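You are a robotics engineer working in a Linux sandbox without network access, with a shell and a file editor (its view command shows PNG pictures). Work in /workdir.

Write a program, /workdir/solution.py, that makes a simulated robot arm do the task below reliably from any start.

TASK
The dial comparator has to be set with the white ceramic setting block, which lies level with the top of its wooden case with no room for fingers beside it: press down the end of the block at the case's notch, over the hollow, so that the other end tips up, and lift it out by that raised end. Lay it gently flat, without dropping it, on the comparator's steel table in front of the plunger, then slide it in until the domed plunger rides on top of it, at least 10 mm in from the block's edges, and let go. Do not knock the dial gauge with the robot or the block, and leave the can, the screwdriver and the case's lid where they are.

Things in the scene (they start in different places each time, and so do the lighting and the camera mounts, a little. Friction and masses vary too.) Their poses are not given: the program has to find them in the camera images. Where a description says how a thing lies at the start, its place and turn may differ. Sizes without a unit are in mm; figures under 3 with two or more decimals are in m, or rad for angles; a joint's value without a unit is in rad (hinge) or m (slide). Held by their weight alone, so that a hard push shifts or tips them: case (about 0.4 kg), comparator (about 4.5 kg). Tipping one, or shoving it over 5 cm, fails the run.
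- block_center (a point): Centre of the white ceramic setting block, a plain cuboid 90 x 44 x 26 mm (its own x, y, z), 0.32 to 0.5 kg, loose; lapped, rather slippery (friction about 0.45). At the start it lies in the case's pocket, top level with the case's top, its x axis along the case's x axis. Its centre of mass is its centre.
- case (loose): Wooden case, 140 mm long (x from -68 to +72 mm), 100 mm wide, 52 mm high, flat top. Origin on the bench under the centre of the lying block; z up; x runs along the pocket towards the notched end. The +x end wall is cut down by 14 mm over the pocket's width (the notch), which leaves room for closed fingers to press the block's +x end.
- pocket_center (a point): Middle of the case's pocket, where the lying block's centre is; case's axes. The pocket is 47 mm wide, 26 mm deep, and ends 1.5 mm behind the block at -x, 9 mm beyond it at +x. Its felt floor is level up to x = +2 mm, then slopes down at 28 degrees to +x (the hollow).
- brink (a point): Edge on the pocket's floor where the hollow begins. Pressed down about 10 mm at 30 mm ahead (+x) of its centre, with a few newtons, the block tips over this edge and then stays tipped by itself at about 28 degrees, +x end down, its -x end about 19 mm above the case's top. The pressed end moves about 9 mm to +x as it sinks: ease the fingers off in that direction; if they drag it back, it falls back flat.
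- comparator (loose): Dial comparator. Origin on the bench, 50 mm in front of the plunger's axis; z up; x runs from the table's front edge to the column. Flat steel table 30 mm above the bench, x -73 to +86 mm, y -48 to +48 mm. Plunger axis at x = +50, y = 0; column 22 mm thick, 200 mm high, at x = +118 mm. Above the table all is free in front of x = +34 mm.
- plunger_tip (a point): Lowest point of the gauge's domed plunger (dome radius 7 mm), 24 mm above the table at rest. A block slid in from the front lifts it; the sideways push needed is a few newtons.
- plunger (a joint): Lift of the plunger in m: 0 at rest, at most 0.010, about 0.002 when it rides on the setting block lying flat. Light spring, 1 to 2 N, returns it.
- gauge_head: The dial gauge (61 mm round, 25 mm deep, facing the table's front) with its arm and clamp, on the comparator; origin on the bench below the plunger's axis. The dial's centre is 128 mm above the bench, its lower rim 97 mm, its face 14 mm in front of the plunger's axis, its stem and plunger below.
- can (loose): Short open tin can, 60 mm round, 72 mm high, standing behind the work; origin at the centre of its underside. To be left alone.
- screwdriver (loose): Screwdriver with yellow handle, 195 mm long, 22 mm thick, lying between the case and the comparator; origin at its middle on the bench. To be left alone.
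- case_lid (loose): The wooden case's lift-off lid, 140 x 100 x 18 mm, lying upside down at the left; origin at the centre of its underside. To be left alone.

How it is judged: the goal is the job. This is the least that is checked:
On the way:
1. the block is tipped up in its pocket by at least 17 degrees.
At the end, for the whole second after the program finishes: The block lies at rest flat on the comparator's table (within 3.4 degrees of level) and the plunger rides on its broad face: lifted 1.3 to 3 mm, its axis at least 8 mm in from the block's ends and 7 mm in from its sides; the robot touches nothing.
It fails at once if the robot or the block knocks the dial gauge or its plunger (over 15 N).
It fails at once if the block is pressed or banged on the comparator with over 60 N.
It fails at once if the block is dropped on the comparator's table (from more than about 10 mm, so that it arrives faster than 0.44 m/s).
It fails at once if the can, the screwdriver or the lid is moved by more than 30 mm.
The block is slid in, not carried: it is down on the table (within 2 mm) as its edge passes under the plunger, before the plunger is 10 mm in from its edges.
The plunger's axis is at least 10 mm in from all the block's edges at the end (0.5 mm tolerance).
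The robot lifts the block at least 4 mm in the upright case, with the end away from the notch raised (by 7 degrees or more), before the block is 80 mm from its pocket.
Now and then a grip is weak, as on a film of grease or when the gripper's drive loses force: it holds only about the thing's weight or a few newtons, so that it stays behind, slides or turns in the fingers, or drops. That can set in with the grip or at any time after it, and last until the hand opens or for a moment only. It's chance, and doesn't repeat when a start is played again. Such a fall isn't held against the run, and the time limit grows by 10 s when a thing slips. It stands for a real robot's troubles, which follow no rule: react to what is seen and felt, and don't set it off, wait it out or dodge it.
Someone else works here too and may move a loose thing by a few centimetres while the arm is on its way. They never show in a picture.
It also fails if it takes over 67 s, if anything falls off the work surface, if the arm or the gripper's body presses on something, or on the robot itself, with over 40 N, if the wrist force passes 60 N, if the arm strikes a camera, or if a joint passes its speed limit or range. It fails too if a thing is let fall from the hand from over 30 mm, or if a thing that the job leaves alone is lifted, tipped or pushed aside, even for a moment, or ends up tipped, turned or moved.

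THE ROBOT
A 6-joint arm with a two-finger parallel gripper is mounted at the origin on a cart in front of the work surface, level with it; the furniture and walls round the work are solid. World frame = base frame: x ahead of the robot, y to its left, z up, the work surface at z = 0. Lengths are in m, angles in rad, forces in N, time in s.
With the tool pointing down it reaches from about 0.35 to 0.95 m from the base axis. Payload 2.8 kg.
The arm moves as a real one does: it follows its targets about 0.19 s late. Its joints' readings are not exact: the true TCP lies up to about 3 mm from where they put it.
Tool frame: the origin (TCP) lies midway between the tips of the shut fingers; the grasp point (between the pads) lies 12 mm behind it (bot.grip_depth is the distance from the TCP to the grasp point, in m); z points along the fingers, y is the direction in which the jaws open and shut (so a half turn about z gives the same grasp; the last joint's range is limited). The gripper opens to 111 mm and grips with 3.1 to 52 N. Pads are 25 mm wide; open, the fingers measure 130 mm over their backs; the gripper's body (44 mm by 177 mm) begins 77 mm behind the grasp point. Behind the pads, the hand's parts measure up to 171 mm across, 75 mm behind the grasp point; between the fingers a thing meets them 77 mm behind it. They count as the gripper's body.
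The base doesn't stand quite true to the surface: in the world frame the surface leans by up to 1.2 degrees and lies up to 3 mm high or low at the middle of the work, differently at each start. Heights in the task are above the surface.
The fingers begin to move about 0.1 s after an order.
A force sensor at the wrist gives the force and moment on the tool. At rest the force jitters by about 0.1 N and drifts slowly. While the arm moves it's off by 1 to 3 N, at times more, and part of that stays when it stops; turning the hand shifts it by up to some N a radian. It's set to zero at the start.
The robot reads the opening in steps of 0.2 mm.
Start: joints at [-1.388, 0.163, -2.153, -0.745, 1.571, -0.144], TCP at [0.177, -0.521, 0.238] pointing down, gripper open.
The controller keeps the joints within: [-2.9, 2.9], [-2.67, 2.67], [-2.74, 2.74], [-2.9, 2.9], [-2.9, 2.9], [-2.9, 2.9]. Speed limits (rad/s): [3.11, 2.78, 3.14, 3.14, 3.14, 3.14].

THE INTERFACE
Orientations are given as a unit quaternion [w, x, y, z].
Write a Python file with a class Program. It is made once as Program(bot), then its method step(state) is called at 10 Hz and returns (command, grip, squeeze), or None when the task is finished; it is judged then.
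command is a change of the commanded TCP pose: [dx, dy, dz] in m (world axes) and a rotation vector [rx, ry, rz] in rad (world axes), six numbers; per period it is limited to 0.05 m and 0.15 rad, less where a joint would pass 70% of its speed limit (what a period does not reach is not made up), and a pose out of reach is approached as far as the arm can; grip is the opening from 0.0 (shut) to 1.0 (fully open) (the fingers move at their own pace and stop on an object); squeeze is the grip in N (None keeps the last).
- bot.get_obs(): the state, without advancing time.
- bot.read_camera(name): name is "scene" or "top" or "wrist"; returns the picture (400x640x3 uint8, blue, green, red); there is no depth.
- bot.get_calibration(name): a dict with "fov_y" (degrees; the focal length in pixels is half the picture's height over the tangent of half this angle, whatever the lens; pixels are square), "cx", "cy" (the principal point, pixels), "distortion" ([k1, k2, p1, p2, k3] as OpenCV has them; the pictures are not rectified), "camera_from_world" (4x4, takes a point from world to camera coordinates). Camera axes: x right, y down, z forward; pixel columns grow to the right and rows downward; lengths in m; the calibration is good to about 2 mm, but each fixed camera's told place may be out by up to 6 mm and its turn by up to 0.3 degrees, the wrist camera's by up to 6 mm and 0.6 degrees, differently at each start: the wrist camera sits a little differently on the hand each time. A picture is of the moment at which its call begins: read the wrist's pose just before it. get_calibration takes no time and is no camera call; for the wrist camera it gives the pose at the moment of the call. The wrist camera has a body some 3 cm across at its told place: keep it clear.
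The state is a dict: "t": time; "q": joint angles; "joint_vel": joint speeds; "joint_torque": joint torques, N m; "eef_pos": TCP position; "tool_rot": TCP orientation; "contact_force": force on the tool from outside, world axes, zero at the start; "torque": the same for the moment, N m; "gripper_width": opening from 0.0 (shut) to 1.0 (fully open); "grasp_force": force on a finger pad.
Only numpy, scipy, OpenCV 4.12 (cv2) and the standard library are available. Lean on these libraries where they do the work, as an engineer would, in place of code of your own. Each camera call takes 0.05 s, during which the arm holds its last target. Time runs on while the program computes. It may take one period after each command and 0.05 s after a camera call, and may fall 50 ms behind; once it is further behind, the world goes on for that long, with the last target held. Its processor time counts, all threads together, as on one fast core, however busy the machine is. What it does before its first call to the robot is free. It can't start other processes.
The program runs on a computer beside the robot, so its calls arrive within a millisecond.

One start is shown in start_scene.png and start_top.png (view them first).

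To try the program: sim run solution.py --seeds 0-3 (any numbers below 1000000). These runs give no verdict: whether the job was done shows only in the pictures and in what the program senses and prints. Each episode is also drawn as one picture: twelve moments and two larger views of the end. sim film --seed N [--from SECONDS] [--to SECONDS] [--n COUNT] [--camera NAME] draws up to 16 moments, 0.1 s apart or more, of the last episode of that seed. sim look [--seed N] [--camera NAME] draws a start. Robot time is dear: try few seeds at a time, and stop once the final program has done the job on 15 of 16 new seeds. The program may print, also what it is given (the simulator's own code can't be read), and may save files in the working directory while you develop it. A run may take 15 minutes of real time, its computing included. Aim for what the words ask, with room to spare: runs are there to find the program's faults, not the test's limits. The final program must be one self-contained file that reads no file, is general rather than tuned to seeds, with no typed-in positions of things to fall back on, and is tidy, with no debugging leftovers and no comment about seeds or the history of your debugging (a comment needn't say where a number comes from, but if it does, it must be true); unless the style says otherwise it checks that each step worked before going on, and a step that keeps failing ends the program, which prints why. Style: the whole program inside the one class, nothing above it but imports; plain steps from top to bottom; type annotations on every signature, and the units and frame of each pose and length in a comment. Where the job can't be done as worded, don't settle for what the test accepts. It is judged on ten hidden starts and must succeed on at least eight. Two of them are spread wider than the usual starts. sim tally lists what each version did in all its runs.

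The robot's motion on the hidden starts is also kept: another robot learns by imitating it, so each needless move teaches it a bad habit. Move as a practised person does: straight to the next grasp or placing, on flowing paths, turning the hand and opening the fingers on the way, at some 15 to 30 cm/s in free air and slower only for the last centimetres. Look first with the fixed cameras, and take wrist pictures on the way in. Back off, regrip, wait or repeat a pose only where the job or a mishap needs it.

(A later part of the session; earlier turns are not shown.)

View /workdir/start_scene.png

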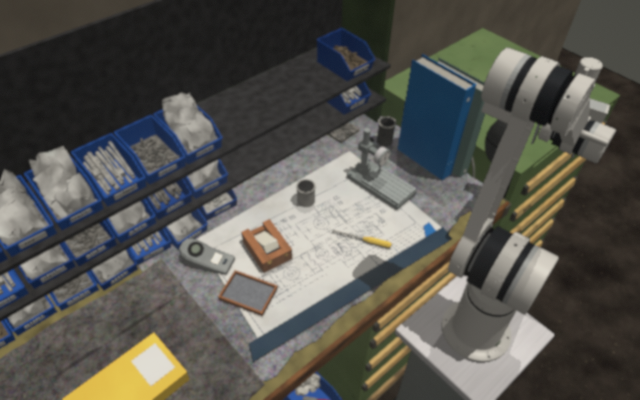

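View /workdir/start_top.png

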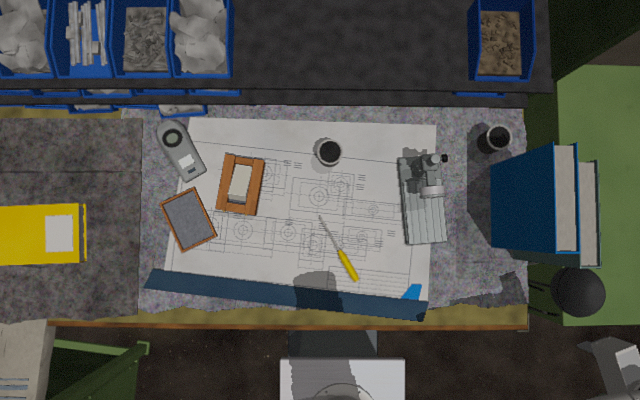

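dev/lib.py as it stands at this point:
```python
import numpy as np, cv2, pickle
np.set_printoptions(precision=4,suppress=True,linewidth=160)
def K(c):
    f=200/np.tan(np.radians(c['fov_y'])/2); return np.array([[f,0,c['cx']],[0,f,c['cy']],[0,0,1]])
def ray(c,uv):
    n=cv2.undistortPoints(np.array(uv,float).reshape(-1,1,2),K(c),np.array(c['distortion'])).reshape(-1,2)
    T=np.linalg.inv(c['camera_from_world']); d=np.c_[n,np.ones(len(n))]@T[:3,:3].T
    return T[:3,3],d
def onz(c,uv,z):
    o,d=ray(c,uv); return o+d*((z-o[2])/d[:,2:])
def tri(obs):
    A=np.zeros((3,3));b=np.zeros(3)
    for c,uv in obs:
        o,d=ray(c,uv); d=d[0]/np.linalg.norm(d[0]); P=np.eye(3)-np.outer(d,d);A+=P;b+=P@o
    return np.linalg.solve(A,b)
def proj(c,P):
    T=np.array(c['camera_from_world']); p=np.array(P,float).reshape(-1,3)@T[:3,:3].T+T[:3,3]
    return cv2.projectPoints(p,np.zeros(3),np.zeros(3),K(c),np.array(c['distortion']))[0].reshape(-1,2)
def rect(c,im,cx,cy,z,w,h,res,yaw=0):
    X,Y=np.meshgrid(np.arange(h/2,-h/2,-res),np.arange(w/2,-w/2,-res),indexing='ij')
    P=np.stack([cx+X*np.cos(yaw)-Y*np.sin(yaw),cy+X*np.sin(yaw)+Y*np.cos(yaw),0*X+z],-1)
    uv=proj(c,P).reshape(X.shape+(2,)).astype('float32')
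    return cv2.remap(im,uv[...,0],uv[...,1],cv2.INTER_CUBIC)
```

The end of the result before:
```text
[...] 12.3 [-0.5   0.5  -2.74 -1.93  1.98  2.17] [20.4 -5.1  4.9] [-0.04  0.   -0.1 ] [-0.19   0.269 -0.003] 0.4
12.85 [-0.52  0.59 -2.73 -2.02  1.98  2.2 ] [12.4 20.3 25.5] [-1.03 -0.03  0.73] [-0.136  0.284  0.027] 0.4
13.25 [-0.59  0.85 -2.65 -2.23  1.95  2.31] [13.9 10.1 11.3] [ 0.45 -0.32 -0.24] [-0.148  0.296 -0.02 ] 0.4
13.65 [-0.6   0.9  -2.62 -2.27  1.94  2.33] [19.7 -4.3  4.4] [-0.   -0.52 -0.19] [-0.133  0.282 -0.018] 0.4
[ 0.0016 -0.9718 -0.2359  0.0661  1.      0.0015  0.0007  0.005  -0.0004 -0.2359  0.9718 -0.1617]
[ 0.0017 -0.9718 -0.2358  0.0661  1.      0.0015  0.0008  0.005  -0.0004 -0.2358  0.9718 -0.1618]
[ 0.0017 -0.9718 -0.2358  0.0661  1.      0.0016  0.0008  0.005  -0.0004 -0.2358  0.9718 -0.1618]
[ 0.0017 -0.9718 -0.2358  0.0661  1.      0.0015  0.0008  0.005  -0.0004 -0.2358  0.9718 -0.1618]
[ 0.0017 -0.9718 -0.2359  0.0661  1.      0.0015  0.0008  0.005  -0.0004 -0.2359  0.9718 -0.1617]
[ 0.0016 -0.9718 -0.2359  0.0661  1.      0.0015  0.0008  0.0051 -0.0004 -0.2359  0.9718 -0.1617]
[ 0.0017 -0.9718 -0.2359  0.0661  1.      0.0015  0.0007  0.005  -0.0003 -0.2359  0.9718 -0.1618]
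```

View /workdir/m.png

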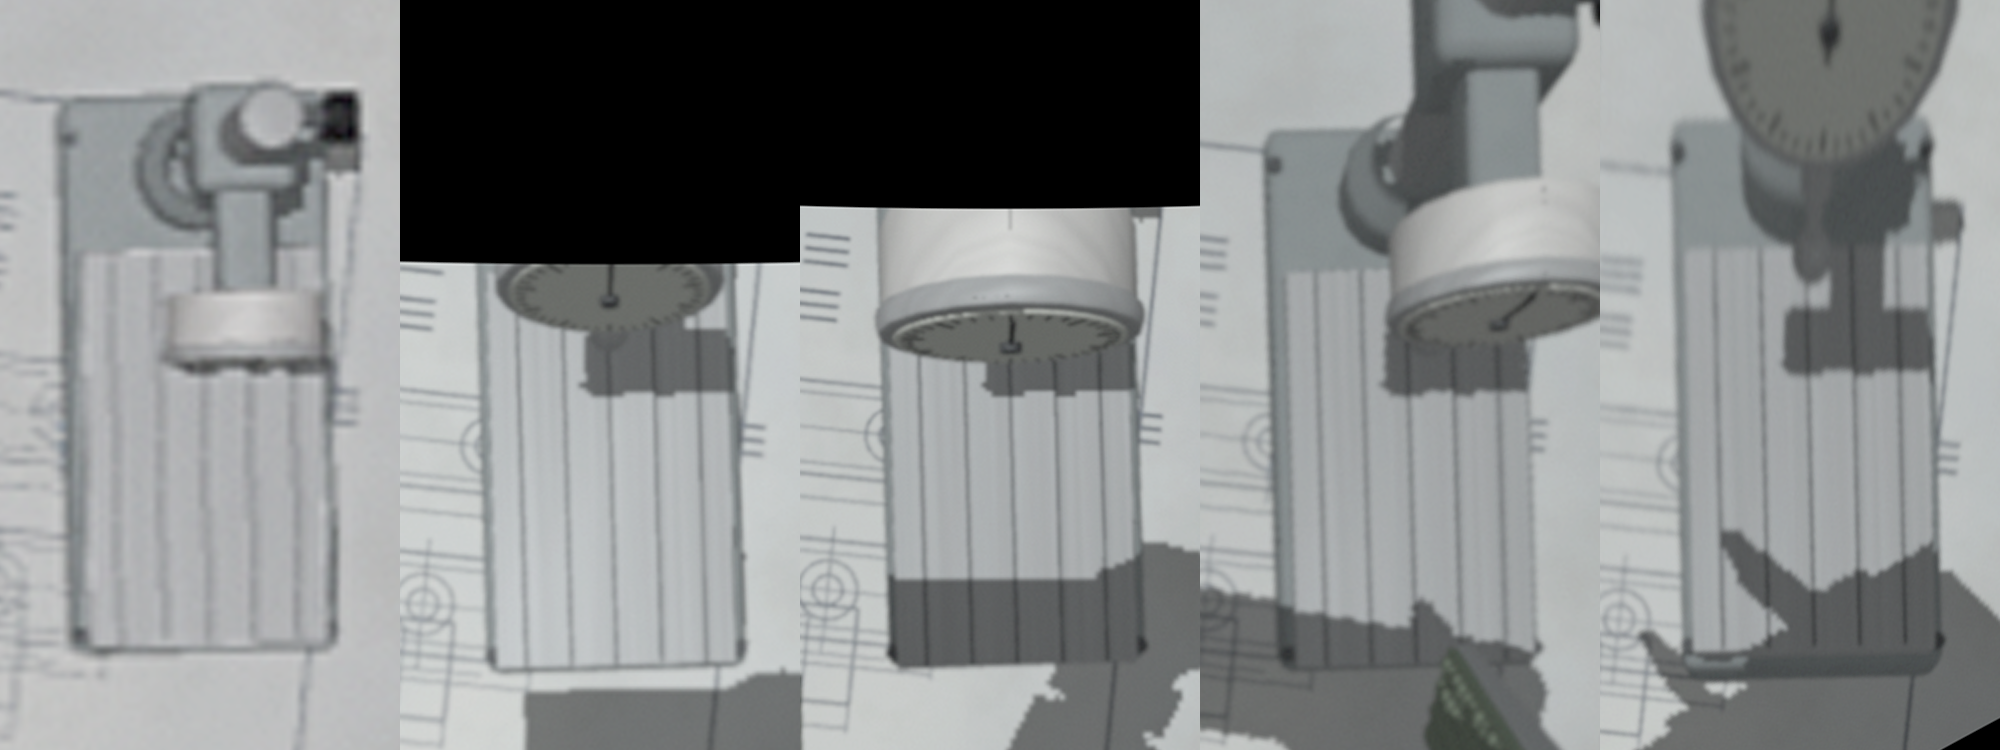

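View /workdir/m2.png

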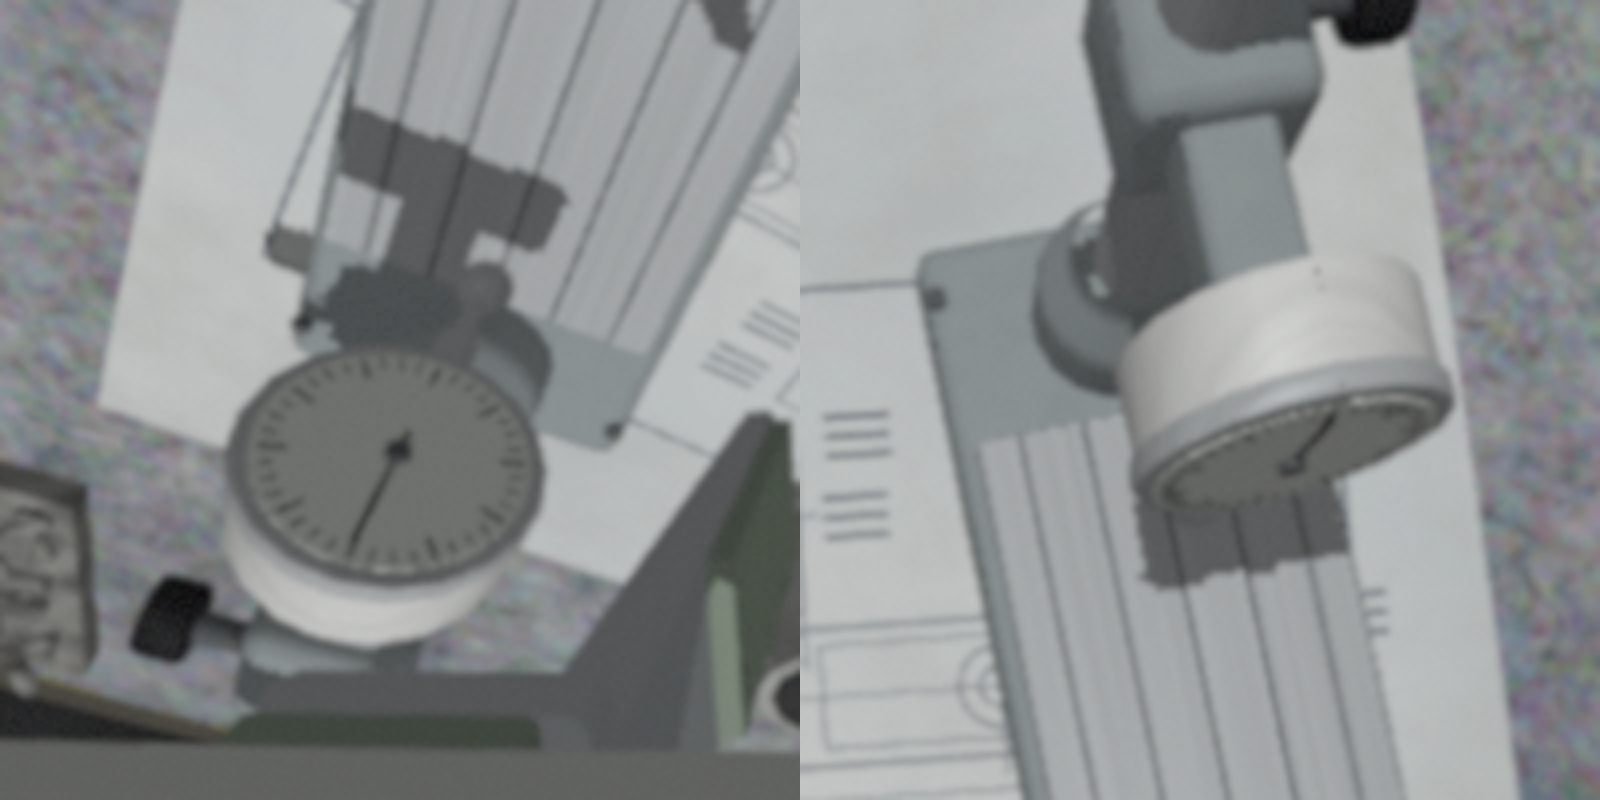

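```bash
cd /workdir; cat > dev/kin.py <<'E'
from lib import *
from scipy.spatial.transform import Rotation as R
from scipy.optimize import least_squares
log,p=pickle.load(open('data/p1.pkl','rb'))
Q=np.array([l[0]['q'] for l in log]);P=np.array([l[0]['eef_pos'] for l in log]);Rs=R.from_quat([l[0]['tool_rot'] for l in log],scalar_first=True)
# linear fit in arm plane
Pl=R.from_euler('z',-Q[:,:1]).apply(P); Z=R.from_euler('z',-Q[:,:1]).apply(Rs.as_matrix()[:,:,2])
print(Z[-1],Q[-1],-Q[-1,1]+Q[-1,2]-Q[-1,3])
a2=Q[:,1];a3=Q[:,1]-Q[:,2];a4=a3+Q[:,3]
def f(x):
    d1,l2,l3,d4,d5,d6,o2,o3,o0=x
    r=o0+l2*np.sin(a2+o2)+l3*np.sin(a3+o3)+d5*np.sin(a4)+d6*Z[:,0]
    z=d1+l2*np.cos(a2+o2)+l3*np.cos(a3+o3)+d5*np.cos(a4)+d6*Z[:,2]
    return np.r_[r-Pl[:,0],z-Pl[:,2],d4+d6*Z[:,1]-Pl[:,1]]
s=least_squares(f,[.2,.5,.5,.08,.1,.25,0,0,0]);print(s.x,np.abs(s.fun).max())
E
python3 dev/kin.py
```

```text
[ 0.2906  0.3588 -0.887 ] [-0.6049  0.8952 -2.6246 -2.2656  1.9377  2.3308] -1.2541614257384959
[ 0.2974  0.4162  0.3506  0.0791  0.2192  0.2319 -0.      0.      0.    ] 7.443511085281074e-11
```

```bash
cd /workdir; for s in $(seq 0 11); do f=$(sim look --seed $s --camera wrist | cut -d' ' -f2); mv $f looks/wrist$s.png; done; python3 -c "
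from dev.lib import *
from scipy.spatial.transform import Rotation as R
log,p=pickle.load(open('data/p1.pkl','rb'))
g=lambda a:(255*(a/255.)**.7).astype('uint8')
T=[cv2.resize(cv2.imread(f'looks/wrist{s}.png')[200:340,130:510],None,fx=1.5,fy=1.5) for s in range(12)]
cv2.imwrite('m.png',np.vstack([np.hstack(T[i:i+3]) for i in range(0,12,3)]))
O=[]
for k in (1,3,4,6):
    st,c,im=p[k];Rm=R.from_quat(st['tool_rot'],scalar_first=True);w=st['gripper_width']*.111/2
    a=cv2.resize(g(im[220:330,150:490]),None,fx=5,fy=5,interpolation=cv2.INTER_CUBIC)
    for sy in (-1,1):
      for x,z,dy in ((.0125,0,0),(-.0125,0,0),(.0125,-.024,0),(-.0125,-.024,0),(.0125,0,.0095)):
        u=(proj(c,st['eef_pos']+Rm.apply([x,sy*(w+dy),z]))[0]-[150,220]+.5)*5
        cv2.circle(a,tuple(u.round().astype(int)),3,(0,0,255),-1)
    O.append(a)
cv2.imwrite('m2.png',np.vstack(O))
"
```

View /workdir/m.png

View /workdir/m2.png

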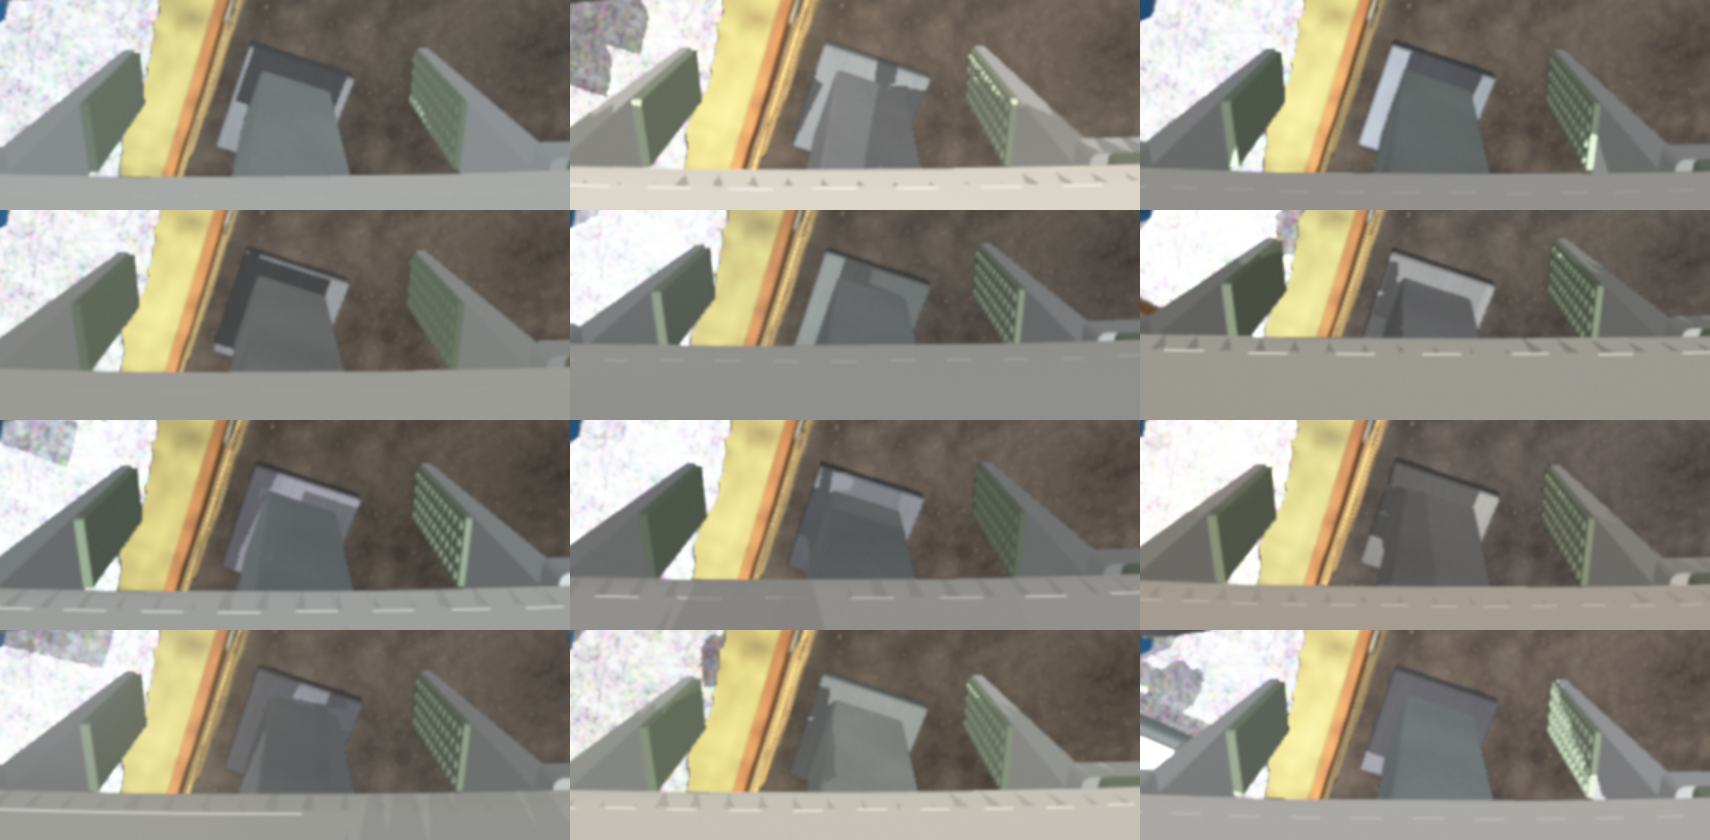

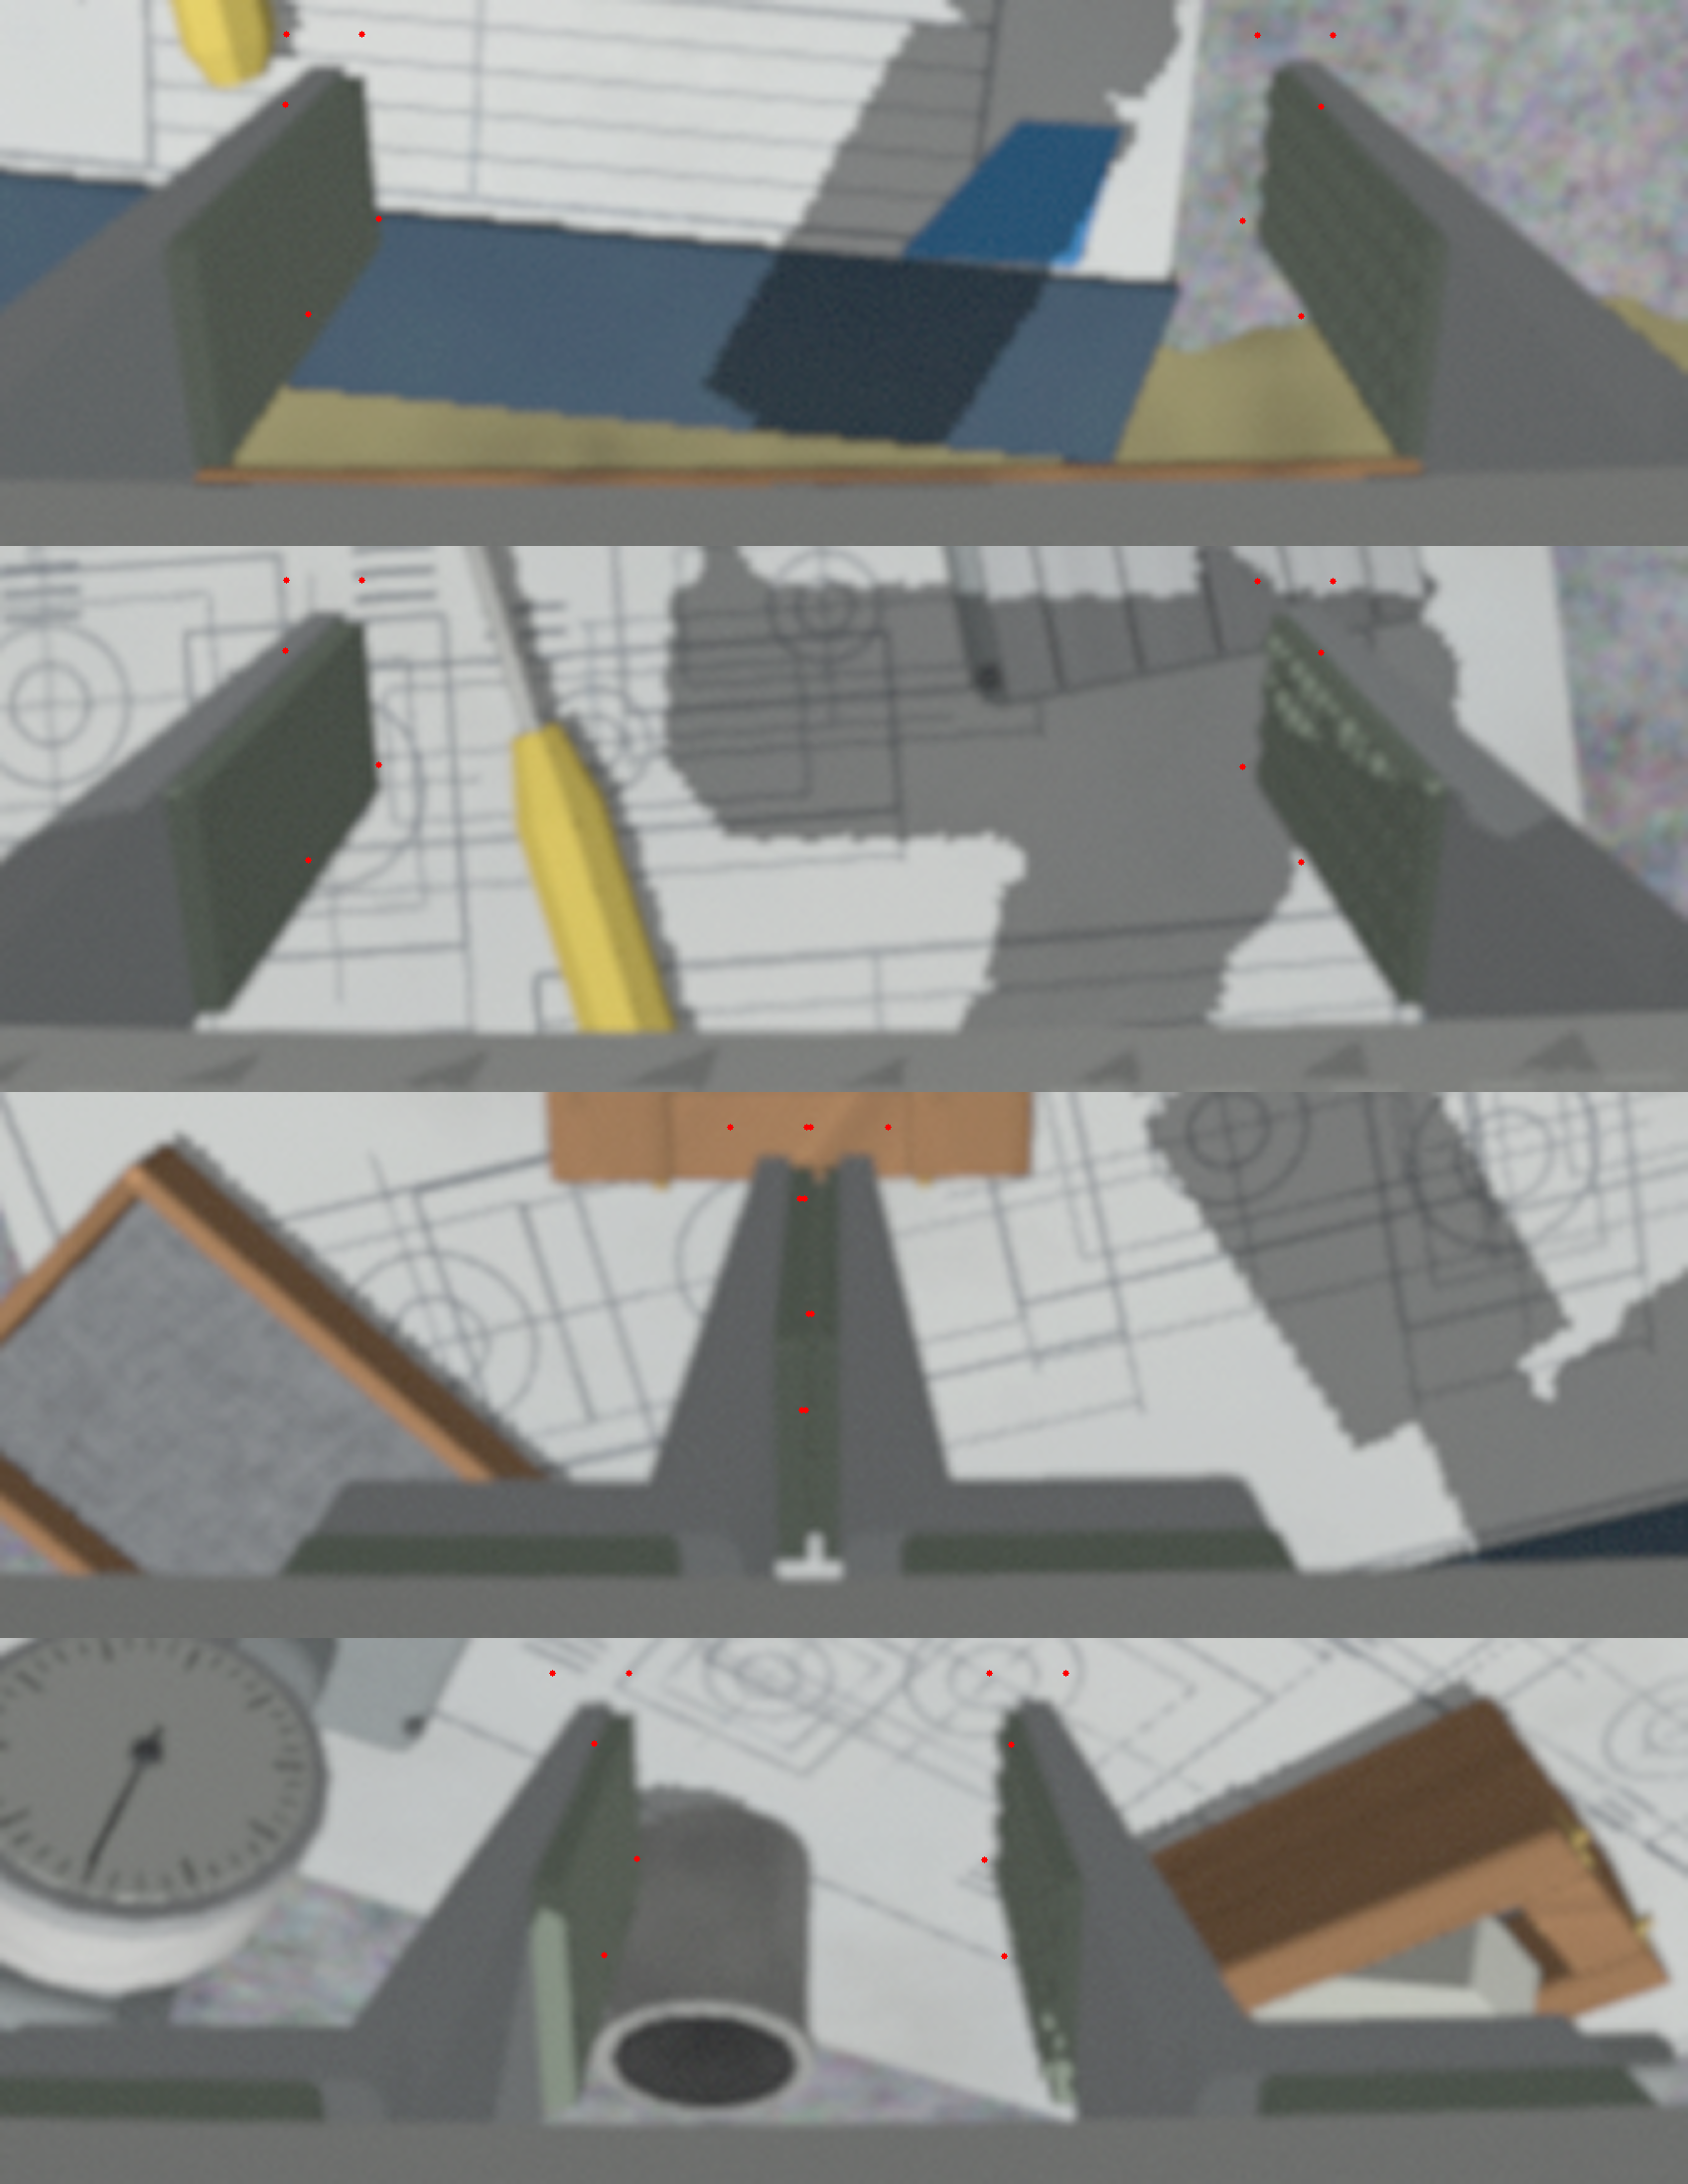

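```bash
cd /workdir; cat > dev/meas.py <<'E'
from lib import *
from scipy.spatial.transform import Rotation as R
from scipy.optimize import least_squares
log,p=pickle.load(open('data/p1.pkl','rb'))
d=pickle.load(open('data/start0.pkl','rb'))
# pads (pixel picks from the 5x crop, displayed scale 1688/1700)
def px(x,y,k): return np.array([x*1700/1688/5+150-.5,(y*1700/1688-550*k)/5+220-.5])
obs=[(3,-1,'tf',px(362,625,1)),(3,-1,'tr',px(378,792,1)),(3,-1,'bf',px(195,785,1)),(3,-1,'br',px(228,1012,1)),
(3,1,'tf',px(1272,622,1)),(3,1,'tr',px(1256,785,1)),(3,1,'bf',px(1425,783,1)),(3,1,'br',px(1396,1003,1)),
(6,-1,'tf',px(633,1717,3)),(6,-1,'bf',px(566,1912,3)),(6,1,'tf',px(1003,1715,3)),(6,1,'tr',px(996,1880,3))]
def f(x):
    r=[]
    for k,s,n,uv in obs:
        st,c,im=p[k];Rm=R.from_quat(st['tool_rot'],scalar_first=True);w=st['gripper_width']*.111/2
        P={'tf':[x[3],0],'tr':[-x[3],0],'bf':[x[4],-x[5]],'br':[-x[4],-x[5]]}[n]
        r+=list(proj(c,st['eef_pos']+Rm.apply(np.array([P[0],s*w,P[1]])+x[:3]))[0]-uv)
    return r
s=least_squares(f,[0,0,0,.011,.0125,.04],loss='soft_l1');print(s.x*1e3,s.fun.round(1))
w3,w6,w2,w1=p[3][1],p[6][1],p[2][1],p[1][1]
a=lambda x,y:(80+x/4-.5,130+y/4-.5); b=lambda x,y:(280+(x-800)/4-.5,y/4-.5)
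print('hub',tri([(w6,a(398,450)),(w3,b(1291,467)),(w2,(317.5,76)),(w1,(316,16))]))
print('knob',tri([(w6,a(172,618)),(w3,b(1378,5))]),tri([(w6,a(172,618)),(d['top'][0],(423,162))]))
print('dome',onz(w6,[a(488,287)],.061))
print('screw',tri([(w6,a(614,430)),(w3,b(934,298))]))
print('table back',onz(w3,[b(980,440)],.03),onz(w6,[a(646,355)],.03),'base',onz(w3,[b(918,255)],.03),onz(w6,[a(615,452)],.03))
print('front',onz(w2,[(264,230),(378,228)],.03),onz(w1,[(273,168),(367,166)],.03))
E
python3 dev/meas.py;  python3 -c "
from dev.lib import *
T=[]
for s,(x,y) in {11:(455,232),19:(265,185),28:(410,230),25:(405,185),38:(453,157),44:(368,222),22:(290,195),45:(390,185)}.items():
    T.append(cv2.resize(cv2.imread(f'looks/top{s}.png')[y-65:y+65,x-55:x+55],None,fx=4,fy=4,interpolation=cv2.INTER_CUBIC))
cv2.imwrite('m.png',np.vstack([np.hstack(T[:4]),np.hstack(T[4:])]))"
```

View /workdir/m.png

```text
[-2.5856  1.3492 -3.9063 10.9353 11.5184 44.9286] [ 0.4 -0.5  0.2 -1.2  0.2  0.3 -0.4 -1.   0.5  0.4  1.   0.6 -0.6  1.2 -0.2  1.4  0.6 -0.3 -1.  -6.  -0.1  0.3  0.2  0.2]
hub [ 0.5405 -0.1322  0.1338]
knob [ 0.6235 -0.1638  0.1384] [ 0.6411 -0.1664  0.1303]
dome [[ 0.5651 -0.1303  0.061 ]]
screw [ 0.6332 -0.0784  0.0338]
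table back [[ 0.5921 -0.0829  0.03  ]] [[ 0.5999 -0.0816  0.03  ]] base [[ 0.6477 -0.0749  0.03  ]] [[ 0.6491 -0.0752  0.03  ]]
front [[ 0.4351 -0.0853  0.03  ]
 [ 0.4371 -0.186   0.03  ]] [[ 0.4342 -0.086   0.03  ]
 [ 0.4363 -0.1853  0.03  ]]
```

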